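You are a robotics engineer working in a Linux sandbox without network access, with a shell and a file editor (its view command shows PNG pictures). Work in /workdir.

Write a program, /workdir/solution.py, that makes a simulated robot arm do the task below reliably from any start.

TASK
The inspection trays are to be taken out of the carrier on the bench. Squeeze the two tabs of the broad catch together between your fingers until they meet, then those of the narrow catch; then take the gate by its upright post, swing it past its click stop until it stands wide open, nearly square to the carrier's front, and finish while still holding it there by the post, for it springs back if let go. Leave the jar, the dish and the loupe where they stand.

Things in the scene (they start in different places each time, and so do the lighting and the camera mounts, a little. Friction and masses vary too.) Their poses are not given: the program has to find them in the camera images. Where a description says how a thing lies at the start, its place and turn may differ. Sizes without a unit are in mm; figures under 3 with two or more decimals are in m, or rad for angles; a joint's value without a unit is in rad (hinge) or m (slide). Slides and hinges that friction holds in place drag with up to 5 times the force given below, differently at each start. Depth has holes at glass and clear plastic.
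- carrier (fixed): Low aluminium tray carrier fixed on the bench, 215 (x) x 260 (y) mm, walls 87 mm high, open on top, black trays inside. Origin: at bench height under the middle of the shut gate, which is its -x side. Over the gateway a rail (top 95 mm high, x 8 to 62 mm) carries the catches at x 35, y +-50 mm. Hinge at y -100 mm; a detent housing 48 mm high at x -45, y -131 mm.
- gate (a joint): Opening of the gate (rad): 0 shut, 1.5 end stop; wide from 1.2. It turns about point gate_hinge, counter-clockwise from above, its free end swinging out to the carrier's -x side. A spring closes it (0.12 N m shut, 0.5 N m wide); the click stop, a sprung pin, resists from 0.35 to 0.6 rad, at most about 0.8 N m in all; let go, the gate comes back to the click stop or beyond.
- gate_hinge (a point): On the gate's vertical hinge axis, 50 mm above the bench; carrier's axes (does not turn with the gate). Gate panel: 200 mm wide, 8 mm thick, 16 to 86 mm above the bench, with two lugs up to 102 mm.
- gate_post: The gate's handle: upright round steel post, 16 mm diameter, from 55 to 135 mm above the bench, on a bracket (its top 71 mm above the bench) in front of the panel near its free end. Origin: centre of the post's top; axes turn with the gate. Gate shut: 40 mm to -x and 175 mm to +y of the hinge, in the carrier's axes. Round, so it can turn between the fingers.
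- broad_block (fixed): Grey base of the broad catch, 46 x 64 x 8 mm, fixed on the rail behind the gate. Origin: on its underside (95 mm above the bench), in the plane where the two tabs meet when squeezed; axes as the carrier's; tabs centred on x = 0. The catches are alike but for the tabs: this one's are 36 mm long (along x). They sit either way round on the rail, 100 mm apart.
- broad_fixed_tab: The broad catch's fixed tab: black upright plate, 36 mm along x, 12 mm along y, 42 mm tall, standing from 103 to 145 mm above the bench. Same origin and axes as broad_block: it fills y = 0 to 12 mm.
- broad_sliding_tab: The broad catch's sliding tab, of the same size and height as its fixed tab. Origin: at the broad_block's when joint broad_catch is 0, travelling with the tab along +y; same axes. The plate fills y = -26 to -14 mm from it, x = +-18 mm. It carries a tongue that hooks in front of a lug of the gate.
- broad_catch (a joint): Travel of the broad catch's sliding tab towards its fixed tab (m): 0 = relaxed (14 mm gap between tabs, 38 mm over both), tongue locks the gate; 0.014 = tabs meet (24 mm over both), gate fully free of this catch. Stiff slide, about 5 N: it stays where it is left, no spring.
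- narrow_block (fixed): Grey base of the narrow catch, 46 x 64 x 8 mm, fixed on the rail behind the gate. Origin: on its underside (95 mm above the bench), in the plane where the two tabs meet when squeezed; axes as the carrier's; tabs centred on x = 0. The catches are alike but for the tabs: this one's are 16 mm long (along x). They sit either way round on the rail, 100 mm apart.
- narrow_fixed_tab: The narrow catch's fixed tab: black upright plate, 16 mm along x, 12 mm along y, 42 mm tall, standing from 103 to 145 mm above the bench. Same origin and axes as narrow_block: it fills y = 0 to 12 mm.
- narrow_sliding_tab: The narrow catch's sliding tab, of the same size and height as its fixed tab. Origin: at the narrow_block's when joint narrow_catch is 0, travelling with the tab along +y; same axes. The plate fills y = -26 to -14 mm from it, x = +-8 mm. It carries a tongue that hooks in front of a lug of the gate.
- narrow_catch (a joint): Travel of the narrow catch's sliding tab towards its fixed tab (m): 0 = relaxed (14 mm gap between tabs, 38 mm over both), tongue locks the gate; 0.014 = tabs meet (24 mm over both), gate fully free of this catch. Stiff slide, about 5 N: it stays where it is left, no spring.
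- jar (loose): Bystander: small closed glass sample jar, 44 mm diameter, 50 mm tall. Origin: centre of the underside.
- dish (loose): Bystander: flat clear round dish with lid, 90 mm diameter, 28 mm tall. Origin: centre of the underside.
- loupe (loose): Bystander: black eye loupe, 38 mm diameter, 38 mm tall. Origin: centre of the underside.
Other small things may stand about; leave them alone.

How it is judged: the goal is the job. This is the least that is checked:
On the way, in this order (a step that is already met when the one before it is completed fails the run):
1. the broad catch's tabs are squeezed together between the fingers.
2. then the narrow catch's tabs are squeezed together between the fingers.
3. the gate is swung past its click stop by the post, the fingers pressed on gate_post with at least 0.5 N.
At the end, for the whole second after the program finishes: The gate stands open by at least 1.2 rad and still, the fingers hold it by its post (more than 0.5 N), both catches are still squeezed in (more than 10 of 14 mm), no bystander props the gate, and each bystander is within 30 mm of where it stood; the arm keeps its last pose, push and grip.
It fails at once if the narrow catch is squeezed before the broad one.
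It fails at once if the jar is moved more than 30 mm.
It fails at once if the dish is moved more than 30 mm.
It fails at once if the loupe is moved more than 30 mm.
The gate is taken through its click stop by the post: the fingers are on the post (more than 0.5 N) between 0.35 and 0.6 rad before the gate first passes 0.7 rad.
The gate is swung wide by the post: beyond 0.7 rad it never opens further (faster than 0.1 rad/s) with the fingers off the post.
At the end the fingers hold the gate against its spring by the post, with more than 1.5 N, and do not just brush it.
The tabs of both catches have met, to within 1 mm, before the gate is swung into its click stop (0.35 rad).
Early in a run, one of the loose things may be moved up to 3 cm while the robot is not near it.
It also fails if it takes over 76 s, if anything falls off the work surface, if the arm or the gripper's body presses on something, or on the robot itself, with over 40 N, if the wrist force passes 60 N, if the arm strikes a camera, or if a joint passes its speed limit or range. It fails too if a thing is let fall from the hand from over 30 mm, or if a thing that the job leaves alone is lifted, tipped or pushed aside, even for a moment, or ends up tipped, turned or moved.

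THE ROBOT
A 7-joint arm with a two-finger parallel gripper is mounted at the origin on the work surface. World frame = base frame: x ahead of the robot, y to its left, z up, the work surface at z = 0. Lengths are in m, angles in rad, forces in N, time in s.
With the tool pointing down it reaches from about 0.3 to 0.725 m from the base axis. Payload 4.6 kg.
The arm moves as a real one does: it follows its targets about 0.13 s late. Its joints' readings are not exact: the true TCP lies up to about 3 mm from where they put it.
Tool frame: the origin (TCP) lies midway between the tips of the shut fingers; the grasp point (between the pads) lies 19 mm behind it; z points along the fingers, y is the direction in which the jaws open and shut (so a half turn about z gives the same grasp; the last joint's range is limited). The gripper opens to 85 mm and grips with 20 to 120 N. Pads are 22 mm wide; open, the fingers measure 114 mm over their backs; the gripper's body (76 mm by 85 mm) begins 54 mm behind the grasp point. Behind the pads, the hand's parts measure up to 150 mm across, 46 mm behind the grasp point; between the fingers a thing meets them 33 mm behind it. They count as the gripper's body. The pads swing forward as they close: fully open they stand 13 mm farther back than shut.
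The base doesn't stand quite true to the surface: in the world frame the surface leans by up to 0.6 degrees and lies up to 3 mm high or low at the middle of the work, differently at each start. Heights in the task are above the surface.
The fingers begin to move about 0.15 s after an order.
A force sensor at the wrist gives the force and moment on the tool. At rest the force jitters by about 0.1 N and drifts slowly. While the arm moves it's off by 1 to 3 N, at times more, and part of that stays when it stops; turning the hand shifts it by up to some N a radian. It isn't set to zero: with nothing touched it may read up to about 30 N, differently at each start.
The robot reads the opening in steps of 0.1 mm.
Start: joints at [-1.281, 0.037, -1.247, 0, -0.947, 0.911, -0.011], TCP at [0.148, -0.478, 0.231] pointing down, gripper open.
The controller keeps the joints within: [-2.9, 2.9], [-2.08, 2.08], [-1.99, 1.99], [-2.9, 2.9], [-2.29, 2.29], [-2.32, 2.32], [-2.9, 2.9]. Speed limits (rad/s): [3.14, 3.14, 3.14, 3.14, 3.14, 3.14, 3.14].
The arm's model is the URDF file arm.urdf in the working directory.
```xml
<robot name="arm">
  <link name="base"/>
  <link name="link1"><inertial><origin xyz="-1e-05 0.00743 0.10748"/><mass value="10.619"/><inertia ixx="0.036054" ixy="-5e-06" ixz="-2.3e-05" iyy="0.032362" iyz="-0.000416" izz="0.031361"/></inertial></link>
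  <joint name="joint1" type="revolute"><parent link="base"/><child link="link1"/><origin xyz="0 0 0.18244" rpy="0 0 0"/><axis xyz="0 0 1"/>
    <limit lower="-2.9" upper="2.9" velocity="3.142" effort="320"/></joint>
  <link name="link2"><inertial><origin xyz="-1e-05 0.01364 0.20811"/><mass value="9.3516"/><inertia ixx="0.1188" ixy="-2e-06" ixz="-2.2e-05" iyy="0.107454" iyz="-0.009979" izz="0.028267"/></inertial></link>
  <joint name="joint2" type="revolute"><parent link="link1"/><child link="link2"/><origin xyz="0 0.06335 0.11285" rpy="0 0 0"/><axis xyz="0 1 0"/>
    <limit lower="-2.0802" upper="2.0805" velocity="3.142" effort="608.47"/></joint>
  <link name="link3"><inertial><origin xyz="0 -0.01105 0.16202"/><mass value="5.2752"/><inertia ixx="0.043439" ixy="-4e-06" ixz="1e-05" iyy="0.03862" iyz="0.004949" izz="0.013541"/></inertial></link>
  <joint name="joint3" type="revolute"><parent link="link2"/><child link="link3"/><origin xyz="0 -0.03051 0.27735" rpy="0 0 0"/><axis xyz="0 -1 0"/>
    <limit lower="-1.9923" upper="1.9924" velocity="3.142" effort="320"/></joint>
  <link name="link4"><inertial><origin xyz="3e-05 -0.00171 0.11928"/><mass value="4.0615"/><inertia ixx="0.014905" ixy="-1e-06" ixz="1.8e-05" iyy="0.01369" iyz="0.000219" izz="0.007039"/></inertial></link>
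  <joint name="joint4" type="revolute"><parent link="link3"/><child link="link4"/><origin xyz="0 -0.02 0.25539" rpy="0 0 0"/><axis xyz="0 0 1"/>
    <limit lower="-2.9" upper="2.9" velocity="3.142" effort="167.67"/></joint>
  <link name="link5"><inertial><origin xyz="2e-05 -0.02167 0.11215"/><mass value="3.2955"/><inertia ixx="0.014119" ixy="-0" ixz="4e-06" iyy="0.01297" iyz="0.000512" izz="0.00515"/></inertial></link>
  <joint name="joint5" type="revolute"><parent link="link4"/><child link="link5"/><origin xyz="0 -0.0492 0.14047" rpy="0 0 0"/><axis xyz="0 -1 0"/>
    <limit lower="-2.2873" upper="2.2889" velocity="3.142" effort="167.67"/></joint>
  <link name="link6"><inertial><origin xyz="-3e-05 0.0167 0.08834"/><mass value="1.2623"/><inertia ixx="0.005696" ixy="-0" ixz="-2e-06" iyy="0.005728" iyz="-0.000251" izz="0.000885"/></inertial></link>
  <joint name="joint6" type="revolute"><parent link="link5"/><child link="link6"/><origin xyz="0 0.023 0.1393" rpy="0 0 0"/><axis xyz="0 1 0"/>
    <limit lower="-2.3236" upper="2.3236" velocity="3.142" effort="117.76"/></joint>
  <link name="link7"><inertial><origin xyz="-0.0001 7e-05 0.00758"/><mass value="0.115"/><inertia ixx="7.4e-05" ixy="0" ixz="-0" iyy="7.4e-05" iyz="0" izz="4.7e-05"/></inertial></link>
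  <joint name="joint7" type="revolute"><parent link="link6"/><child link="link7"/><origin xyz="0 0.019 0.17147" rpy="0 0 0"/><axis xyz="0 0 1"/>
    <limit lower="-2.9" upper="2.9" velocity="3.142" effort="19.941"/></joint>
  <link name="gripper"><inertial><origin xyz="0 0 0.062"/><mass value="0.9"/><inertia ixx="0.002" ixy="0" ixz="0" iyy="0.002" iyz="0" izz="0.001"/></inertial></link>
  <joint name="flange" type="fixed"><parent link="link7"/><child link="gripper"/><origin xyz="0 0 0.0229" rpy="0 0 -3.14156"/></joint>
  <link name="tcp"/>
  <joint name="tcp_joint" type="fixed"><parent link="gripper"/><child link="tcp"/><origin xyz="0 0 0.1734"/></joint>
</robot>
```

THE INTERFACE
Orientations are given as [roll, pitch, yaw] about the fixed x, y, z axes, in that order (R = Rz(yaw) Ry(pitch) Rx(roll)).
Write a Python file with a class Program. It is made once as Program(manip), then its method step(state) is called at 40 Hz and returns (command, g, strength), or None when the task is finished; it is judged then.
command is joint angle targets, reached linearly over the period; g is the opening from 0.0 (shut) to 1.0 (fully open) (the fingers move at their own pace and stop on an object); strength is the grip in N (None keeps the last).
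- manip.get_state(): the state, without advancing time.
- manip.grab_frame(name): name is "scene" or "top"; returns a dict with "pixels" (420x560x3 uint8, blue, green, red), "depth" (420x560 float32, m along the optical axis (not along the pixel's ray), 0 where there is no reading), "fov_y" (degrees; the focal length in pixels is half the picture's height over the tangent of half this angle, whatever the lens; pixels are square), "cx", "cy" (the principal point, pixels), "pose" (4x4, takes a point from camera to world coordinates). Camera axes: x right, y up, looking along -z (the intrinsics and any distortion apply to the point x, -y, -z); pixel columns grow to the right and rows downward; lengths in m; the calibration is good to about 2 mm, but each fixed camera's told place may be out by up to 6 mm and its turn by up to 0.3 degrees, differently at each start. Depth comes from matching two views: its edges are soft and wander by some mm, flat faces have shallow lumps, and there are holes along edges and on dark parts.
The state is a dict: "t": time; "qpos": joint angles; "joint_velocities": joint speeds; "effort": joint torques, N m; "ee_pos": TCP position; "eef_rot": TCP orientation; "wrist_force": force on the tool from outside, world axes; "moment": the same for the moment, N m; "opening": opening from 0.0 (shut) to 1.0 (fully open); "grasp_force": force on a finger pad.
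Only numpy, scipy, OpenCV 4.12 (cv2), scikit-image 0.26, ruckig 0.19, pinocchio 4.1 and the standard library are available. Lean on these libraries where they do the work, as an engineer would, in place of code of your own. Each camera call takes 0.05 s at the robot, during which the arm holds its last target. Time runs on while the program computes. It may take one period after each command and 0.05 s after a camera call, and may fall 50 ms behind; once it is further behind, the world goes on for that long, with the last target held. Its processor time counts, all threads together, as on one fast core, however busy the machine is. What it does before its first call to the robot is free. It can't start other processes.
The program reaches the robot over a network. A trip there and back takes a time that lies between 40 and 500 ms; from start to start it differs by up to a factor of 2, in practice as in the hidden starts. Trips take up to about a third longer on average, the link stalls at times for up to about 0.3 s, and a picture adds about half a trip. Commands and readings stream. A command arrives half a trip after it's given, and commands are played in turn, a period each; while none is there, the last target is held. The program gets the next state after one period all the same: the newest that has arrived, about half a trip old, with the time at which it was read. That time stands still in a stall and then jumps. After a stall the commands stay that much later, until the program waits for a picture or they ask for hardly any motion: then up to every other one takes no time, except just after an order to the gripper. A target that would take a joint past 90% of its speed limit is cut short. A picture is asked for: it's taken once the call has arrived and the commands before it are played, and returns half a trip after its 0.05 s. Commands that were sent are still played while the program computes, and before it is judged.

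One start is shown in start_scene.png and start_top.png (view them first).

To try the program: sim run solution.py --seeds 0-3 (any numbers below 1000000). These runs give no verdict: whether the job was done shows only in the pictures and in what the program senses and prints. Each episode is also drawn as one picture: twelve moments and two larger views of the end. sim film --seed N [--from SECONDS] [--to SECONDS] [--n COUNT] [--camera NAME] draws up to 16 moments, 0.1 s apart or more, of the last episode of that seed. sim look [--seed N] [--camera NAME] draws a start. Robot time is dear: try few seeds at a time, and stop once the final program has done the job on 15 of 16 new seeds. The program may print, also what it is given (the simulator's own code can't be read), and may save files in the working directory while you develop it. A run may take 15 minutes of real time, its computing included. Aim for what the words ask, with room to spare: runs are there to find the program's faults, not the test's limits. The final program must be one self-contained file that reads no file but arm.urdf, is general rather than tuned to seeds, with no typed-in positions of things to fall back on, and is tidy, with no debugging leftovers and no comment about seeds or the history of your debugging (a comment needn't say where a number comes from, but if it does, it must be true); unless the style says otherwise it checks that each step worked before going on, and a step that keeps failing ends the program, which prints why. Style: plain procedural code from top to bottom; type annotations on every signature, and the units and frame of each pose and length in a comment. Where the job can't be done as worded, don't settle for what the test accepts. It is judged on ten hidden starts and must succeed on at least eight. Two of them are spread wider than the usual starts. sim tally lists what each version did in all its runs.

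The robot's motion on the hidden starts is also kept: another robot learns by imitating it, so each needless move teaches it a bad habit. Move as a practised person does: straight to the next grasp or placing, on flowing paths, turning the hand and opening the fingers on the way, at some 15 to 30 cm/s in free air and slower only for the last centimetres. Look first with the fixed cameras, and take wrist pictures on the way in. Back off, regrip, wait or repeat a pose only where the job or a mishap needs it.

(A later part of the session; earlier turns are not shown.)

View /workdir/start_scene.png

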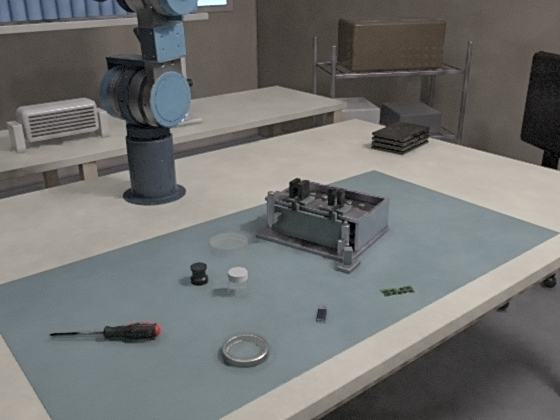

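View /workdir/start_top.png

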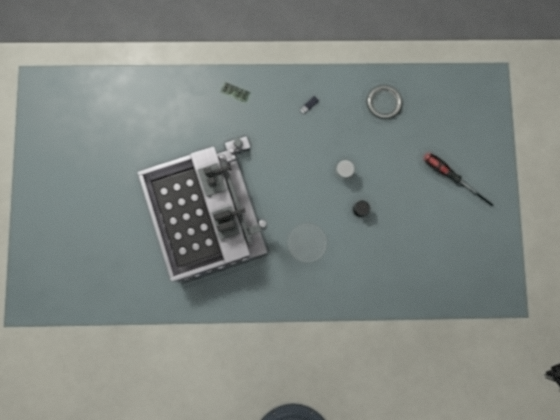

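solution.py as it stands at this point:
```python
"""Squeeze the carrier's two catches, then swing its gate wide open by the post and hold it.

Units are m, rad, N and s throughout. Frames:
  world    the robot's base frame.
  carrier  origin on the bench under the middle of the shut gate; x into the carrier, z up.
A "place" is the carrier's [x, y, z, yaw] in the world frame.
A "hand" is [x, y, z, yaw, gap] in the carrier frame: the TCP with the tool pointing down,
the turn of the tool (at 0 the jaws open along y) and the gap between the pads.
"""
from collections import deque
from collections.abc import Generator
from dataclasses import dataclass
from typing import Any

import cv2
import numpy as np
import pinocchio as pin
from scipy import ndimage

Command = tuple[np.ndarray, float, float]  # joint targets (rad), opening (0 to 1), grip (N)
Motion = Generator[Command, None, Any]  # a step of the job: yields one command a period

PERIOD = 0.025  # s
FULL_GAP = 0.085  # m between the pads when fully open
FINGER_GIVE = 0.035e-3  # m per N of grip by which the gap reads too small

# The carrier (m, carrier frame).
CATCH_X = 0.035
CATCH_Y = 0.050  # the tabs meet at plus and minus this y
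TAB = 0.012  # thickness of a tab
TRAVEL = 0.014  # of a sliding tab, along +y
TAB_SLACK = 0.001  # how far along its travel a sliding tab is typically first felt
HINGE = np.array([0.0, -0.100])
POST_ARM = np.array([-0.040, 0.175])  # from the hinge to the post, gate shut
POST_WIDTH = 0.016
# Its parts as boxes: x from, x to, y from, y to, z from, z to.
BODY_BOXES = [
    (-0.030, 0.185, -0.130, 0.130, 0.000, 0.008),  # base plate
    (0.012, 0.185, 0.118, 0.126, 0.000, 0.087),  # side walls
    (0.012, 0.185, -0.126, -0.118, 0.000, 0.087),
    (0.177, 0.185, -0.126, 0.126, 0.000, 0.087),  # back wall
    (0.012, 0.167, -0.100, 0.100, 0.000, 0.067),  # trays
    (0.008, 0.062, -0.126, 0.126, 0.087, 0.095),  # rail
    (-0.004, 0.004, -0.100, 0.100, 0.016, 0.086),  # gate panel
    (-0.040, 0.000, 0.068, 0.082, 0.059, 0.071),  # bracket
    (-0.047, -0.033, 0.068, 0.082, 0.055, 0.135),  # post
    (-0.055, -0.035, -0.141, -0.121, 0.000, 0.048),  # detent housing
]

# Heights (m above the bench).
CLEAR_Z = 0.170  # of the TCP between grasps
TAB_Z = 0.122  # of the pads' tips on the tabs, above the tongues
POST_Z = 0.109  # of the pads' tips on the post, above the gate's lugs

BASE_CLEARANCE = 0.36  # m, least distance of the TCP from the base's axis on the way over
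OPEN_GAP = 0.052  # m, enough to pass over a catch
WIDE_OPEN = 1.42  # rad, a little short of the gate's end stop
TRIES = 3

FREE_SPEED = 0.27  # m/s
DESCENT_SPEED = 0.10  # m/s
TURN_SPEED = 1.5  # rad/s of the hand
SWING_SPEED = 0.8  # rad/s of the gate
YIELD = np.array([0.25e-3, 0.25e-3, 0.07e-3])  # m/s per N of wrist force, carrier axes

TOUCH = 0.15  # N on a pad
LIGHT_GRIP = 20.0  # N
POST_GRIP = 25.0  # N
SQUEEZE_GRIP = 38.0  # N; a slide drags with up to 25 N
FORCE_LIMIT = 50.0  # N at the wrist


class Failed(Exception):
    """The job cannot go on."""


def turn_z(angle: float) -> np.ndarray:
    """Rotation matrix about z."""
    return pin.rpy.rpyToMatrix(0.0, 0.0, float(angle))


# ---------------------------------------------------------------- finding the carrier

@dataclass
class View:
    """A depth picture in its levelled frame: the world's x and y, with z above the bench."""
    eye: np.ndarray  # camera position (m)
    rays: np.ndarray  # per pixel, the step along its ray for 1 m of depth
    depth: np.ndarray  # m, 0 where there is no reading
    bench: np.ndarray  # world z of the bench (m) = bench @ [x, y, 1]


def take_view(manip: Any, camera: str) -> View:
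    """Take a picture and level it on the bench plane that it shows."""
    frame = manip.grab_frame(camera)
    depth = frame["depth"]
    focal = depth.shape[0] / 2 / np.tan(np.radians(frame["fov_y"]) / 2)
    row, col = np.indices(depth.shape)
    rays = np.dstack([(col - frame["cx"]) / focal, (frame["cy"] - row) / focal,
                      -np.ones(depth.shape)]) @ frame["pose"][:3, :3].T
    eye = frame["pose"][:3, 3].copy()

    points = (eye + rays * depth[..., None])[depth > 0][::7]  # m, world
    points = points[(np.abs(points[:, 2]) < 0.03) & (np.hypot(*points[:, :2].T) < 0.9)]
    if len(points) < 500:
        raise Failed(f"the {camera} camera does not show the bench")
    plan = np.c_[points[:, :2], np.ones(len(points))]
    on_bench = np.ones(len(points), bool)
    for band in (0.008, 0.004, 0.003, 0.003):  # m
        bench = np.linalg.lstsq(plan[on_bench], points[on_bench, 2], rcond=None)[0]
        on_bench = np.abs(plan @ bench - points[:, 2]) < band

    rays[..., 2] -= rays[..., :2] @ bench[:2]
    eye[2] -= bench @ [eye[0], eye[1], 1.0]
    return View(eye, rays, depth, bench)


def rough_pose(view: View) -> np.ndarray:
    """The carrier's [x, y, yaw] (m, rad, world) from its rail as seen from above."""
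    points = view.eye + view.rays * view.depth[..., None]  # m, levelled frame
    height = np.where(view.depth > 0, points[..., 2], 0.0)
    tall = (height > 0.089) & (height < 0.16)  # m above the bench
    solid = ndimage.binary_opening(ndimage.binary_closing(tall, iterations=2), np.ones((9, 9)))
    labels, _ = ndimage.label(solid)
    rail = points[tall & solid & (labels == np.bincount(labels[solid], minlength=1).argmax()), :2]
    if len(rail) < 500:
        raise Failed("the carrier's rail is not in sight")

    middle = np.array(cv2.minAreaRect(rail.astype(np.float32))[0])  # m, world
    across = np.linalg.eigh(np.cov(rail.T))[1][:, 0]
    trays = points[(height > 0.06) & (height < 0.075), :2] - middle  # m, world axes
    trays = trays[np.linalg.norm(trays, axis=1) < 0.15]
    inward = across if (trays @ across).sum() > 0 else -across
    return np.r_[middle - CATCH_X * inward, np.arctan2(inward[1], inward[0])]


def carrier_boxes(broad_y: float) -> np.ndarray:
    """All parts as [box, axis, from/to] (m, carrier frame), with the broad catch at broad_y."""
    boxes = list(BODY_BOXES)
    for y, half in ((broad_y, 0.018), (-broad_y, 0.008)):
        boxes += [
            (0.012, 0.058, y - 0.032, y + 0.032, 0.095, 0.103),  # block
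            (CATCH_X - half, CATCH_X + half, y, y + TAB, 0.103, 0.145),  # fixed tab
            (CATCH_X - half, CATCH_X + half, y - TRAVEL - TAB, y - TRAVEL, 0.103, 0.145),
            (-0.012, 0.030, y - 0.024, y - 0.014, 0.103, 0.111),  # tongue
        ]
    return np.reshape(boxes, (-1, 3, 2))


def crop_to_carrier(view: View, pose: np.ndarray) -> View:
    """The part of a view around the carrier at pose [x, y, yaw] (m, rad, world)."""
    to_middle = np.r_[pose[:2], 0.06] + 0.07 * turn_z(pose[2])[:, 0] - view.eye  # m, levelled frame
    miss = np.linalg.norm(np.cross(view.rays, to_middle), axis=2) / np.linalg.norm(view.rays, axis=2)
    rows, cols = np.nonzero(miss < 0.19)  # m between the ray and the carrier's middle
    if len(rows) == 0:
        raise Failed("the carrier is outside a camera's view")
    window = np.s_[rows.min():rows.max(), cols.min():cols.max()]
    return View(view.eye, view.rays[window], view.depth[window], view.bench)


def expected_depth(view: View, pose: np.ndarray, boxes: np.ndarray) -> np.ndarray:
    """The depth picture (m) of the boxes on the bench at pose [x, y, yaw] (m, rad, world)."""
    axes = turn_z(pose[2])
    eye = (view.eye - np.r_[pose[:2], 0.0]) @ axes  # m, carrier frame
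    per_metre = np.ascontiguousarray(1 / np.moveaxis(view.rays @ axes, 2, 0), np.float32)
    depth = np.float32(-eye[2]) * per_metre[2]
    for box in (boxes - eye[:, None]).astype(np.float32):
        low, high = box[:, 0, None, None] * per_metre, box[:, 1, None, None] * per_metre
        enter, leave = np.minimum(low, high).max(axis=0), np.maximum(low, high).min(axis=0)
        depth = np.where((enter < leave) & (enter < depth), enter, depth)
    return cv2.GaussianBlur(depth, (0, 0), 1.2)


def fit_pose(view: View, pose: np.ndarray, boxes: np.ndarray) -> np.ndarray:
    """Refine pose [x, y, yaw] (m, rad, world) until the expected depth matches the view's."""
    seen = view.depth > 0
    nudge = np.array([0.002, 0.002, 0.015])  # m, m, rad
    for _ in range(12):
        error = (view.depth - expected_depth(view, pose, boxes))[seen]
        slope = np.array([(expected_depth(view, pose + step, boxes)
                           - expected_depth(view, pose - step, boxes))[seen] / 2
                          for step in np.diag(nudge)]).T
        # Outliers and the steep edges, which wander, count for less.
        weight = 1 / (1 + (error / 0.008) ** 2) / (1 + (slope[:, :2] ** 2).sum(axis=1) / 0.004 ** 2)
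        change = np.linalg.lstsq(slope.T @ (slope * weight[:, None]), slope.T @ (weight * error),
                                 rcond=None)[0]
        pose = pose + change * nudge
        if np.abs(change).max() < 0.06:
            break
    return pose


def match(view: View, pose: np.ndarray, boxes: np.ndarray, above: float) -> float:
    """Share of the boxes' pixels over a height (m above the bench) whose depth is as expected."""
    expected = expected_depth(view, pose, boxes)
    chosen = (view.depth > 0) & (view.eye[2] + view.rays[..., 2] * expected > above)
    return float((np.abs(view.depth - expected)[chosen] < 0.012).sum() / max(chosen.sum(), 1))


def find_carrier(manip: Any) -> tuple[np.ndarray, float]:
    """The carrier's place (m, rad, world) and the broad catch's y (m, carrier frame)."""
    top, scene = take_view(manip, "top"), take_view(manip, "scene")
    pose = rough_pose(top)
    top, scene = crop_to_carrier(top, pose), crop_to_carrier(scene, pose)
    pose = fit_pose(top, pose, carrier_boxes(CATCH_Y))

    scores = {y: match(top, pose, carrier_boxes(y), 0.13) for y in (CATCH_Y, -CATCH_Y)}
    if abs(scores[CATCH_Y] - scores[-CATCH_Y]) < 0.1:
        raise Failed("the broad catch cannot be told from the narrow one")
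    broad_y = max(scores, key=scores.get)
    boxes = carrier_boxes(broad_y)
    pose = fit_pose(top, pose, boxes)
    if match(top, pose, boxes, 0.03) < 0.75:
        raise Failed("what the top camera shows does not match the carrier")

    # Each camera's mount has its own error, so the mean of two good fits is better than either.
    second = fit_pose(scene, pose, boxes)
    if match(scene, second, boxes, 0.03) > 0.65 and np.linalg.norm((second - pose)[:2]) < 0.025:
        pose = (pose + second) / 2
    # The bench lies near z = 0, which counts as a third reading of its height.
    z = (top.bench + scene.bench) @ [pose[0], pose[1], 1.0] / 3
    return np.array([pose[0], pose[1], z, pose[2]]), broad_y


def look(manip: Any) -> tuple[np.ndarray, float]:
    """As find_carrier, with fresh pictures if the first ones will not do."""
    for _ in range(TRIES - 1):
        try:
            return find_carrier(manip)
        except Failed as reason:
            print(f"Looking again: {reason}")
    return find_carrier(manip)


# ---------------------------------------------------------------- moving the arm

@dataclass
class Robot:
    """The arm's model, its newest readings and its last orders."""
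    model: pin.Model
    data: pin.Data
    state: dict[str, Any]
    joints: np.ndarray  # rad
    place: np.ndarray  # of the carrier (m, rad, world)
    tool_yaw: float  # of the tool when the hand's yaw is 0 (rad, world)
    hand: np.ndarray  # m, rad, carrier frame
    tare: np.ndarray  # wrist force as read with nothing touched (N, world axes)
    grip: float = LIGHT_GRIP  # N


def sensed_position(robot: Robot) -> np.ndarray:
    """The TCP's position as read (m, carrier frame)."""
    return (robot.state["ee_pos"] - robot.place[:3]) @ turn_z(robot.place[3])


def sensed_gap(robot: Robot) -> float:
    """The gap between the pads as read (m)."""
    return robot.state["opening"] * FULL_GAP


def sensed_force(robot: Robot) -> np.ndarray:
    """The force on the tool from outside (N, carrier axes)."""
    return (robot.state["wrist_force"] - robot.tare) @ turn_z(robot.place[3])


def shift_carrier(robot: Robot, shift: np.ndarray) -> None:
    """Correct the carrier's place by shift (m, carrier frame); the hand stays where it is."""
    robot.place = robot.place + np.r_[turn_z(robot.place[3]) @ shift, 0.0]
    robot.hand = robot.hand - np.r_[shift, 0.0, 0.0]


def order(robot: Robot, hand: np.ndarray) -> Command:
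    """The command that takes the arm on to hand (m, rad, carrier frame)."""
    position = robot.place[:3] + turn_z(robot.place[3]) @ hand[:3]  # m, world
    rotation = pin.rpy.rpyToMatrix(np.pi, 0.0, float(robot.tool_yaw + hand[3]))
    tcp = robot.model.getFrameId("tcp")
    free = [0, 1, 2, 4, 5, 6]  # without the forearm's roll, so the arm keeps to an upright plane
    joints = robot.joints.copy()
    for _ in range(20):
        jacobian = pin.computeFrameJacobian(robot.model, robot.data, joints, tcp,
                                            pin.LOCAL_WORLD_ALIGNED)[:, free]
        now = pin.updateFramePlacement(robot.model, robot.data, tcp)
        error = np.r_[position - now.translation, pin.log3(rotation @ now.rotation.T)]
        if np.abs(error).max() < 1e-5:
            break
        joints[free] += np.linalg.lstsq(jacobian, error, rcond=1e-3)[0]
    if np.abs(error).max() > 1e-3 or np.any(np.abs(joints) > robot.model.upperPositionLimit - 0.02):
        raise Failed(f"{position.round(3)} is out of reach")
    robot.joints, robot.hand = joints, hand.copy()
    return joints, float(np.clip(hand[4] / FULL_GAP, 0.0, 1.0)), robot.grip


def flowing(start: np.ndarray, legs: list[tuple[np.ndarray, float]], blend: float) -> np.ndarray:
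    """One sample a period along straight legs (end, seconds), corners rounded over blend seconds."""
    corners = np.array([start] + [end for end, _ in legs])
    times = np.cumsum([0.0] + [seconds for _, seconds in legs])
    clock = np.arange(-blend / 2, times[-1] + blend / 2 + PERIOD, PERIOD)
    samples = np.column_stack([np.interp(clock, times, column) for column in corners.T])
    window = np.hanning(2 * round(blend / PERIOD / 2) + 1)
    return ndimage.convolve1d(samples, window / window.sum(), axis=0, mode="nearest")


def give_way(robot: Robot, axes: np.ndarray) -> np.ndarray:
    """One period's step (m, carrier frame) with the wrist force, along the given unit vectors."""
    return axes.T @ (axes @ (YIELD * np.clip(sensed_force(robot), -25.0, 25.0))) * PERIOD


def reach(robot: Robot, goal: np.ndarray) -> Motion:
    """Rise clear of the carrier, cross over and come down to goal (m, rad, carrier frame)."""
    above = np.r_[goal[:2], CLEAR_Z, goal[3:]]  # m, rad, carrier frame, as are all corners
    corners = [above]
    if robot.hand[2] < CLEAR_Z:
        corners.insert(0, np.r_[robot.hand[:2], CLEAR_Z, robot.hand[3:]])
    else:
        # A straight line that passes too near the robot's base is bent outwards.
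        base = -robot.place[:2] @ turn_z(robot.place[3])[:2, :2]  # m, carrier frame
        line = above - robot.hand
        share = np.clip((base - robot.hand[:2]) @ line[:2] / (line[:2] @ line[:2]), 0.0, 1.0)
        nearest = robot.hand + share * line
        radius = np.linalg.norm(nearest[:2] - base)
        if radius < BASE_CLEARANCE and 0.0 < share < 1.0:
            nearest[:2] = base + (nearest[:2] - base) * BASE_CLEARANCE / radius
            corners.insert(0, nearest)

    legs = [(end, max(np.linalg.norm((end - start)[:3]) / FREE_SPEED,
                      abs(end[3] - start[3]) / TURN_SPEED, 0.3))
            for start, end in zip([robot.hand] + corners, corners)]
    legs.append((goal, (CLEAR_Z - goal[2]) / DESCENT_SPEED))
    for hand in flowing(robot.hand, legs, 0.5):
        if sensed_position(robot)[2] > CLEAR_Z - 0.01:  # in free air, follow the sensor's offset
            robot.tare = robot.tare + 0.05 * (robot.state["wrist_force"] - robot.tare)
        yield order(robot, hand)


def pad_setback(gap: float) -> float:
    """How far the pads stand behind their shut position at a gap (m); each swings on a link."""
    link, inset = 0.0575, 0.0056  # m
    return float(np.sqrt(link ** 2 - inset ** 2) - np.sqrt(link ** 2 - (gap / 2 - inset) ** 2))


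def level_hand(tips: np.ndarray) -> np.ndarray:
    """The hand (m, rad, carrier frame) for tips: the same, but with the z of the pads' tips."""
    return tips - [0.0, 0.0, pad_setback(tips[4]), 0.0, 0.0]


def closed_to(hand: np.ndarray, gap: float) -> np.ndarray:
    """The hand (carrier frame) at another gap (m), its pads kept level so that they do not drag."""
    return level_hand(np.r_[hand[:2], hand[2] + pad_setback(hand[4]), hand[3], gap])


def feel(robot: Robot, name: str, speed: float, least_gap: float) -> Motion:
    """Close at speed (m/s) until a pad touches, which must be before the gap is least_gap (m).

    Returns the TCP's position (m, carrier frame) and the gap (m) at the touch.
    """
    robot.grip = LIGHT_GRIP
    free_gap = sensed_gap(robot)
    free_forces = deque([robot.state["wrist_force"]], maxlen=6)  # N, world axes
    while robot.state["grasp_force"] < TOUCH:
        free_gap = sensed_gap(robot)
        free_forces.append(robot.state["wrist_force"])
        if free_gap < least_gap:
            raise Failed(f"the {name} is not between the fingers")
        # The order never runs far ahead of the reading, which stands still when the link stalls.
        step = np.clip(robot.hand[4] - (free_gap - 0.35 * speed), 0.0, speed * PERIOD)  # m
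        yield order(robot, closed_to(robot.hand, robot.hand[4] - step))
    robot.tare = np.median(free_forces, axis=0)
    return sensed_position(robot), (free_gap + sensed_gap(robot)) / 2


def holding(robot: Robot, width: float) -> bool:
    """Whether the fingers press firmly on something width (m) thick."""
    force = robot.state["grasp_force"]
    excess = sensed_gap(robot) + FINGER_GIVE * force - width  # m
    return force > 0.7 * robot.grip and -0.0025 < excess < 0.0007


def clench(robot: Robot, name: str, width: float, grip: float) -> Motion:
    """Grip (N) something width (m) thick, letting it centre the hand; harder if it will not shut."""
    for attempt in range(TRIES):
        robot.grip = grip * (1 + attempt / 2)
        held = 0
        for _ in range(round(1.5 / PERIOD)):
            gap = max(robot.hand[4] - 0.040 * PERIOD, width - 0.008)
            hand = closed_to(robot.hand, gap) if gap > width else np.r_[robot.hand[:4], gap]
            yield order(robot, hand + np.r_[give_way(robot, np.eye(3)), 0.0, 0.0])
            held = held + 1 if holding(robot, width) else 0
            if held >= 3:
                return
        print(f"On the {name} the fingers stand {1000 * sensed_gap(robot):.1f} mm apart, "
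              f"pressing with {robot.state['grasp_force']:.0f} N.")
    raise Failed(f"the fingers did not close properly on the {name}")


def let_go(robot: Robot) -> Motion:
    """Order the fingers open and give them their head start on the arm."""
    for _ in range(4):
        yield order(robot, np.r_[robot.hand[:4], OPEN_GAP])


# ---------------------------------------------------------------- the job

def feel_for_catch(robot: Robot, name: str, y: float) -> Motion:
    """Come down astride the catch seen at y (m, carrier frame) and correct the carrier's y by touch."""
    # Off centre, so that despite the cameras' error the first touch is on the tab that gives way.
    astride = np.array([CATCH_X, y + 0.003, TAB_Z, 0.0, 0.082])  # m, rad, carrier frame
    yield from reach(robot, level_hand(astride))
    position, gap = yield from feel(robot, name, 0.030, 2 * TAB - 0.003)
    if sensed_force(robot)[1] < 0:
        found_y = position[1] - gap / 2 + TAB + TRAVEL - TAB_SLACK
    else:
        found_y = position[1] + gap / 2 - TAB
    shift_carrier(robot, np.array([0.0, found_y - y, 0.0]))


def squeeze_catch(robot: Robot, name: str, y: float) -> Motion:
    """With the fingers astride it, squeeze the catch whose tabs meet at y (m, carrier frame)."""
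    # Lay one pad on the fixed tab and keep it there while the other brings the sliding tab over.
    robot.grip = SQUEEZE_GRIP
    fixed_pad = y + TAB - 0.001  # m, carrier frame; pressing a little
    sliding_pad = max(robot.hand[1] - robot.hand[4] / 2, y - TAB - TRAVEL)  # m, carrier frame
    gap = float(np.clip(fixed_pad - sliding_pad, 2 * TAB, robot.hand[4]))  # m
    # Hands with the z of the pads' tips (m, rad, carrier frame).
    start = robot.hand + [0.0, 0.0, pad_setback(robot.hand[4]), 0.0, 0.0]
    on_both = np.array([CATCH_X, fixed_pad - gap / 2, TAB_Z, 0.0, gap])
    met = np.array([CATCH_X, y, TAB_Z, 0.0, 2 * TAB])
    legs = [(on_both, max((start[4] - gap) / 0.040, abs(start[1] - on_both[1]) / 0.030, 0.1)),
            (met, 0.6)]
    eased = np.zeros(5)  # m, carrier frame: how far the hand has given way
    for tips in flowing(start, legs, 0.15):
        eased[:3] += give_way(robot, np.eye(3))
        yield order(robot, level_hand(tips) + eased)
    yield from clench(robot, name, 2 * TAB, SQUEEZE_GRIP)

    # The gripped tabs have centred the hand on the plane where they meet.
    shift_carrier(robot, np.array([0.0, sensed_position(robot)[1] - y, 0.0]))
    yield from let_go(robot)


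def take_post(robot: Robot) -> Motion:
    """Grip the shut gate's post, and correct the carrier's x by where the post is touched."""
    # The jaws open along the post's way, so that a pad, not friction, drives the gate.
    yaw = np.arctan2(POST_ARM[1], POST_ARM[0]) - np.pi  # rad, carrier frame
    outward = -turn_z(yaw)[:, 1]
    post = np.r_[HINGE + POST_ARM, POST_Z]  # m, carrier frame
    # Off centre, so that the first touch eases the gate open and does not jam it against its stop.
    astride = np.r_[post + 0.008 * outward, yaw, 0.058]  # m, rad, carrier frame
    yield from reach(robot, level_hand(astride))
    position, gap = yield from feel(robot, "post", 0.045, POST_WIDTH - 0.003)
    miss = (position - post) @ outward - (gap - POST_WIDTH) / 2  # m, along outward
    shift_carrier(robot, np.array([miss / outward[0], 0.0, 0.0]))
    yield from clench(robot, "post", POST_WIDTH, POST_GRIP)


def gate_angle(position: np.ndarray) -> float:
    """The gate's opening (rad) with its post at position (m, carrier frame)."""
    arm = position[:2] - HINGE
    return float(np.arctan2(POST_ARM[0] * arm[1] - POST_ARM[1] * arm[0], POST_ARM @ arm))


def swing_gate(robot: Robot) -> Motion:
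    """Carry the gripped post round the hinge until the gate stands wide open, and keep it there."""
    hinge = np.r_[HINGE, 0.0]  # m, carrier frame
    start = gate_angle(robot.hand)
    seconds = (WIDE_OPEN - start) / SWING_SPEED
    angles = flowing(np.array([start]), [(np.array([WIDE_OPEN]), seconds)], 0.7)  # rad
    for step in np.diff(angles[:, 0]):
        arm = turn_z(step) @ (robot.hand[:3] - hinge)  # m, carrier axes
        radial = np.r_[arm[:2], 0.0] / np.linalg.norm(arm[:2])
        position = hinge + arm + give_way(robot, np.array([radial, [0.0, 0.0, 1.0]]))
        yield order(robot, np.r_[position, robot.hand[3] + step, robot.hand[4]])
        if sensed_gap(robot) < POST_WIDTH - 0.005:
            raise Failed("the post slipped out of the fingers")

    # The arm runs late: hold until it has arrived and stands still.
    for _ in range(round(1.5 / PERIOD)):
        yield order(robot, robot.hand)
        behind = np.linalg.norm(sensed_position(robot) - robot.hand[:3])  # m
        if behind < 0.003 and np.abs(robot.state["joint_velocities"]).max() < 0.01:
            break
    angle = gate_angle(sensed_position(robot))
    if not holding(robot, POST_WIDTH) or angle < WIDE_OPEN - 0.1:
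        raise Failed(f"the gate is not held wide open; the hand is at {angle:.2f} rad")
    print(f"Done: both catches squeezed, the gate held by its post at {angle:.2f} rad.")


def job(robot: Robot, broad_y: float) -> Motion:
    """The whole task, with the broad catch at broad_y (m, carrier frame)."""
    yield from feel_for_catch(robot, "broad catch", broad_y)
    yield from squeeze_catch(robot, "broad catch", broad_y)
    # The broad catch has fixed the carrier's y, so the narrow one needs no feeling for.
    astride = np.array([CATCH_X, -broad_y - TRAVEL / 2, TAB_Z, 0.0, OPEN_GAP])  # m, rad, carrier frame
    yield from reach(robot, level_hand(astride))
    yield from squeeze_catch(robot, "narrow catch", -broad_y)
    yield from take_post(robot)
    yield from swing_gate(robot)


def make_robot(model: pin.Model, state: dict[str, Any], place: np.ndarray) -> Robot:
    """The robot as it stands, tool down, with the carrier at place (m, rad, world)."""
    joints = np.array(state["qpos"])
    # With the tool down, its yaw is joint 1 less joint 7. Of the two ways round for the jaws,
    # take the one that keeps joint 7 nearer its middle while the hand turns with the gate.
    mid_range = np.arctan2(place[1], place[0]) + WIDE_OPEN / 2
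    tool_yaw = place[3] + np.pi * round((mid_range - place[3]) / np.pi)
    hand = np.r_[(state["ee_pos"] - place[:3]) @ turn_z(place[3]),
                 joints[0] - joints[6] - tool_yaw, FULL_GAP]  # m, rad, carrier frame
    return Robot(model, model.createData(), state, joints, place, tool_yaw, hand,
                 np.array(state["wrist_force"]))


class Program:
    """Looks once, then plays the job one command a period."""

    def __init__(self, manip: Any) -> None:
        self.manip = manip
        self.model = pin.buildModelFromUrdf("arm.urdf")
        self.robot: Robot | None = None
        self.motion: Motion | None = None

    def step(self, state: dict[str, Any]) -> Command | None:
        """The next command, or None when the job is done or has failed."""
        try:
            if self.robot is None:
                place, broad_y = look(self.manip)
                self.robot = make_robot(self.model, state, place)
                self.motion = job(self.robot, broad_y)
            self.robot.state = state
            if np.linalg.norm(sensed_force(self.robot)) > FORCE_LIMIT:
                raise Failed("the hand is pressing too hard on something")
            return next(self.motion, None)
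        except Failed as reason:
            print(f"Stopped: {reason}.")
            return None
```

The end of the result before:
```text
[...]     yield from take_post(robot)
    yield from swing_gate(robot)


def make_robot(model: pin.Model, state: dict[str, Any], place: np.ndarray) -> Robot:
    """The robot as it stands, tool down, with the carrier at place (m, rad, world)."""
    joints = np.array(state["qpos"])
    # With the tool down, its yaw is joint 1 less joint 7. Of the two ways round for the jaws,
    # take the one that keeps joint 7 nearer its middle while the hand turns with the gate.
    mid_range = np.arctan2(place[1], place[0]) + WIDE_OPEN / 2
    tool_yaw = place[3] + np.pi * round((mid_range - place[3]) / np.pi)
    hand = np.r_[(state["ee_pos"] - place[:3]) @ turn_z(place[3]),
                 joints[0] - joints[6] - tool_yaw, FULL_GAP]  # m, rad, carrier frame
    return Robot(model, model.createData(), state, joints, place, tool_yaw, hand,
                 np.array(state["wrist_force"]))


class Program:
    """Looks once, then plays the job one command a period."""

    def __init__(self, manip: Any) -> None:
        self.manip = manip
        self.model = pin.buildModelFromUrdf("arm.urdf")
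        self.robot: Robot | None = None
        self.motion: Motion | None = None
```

```bash
cd /workdir; python - <<'E'
s=open('solution.py').read()
s=s.replace('''Come down astride the catch seen at y (m, carrier frame) and correct the carrier's y by touch.''','''Come down astride the catch seen at y (m, carrier frame); correct the carrier's y by touch.''')
s=s.replace('''    astride = np.array([CATCH_X, -broad_y - TRAVEL / 2, TAB_Z, 0.0, OPEN_GAP])  # m, rad, carrier frame
''','''    middle_y = -broad_y - TRAVEL / 2  # m, carrier frame: midway between its tabs
    astride = np.array([CATCH_X, middle_y, TAB_Z, 0.0, OPEN_GAP])  # m, rad, carrier frame
''')
open('solution.py','w').write(s)
E
sim run solution.py --seeds 100-105
```

```text
seed 100: ran (18.56 s, 0.23 s of it while the program computed)
  peaks (forces smoothed over 0.04 s; joint_speed as a share of its limit): {'wrist_N': 16.5, 'joint_speed': 0.42}
  printed:
    Done: both catches squeezed, the gate held by its post at 1.42 rad.
seed 101: ran (18.57 s, 0.1 s of it while the program computed)
  peaks (forces smoothed over 0.04 s; joint_speed as a share of its limit): {'wrist_N': 18.39, 'joint_speed': 0.41}
  printed:
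    Done: both catches squeezed, the gate held by its post at 1.42 rad.
seed 102: ran (18.39 s, 0.19 s of it while the program computed)
  peaks (forces smoothed over 0.04 s; joint_speed as a share of its limit): {'wrist_N': 18.88, 'joint_speed': 0.43}
  printed:
    Done: both catches squeezed, the gate held by its post at 1.42 rad.
seed 103: ran (18.34 s, 0.21 s of it while the program computed)
  peaks (forces smoothed over 0.04 s; joint_speed as a share of its limit): {'wrist_N': 20.48, 'joint_speed': 0.41}
  printed:
    Done: both catches squeezed, the gate held by its post at 1.42 rad.
seed 104: ran (18.62 s, 0.17 s of it while the program computed)
  peaks (forces smoothed over 0.04 s; joint_speed as a share of its limit): {'wrist_N': 17.04, 'joint_speed': 0.43}
  printed:
    Done: both catches squeezed, the gate held by its post at 1.41 rad.
seed 105: ran (19.32 s, 0.17 s of it while the program computed)
  peaks (forces smoothed over 0.04 s; joint_speed as a share of its limit): {'wrist_N': 21.61, 'joint_speed': 0.46}
  printed:
    Done: both catches squeezed, the gate held by its post at 1.42 rad.
seed 100 drawn, picture: /workdir/pics/film_26_100.png
seed 101 drawn, picture: /workdir/pics/film_26_101.png
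seed 102 drawn, picture: /workdir/pics/film_26_102.png
seed 103 drawn, picture: /workdir/pics/film_26_103.png
seed 104 drawn, picture: /workdir/pics/film_26_104.png
seed 105 drawn, picture: /workdir/pics/film_26_105.png
6 run
```

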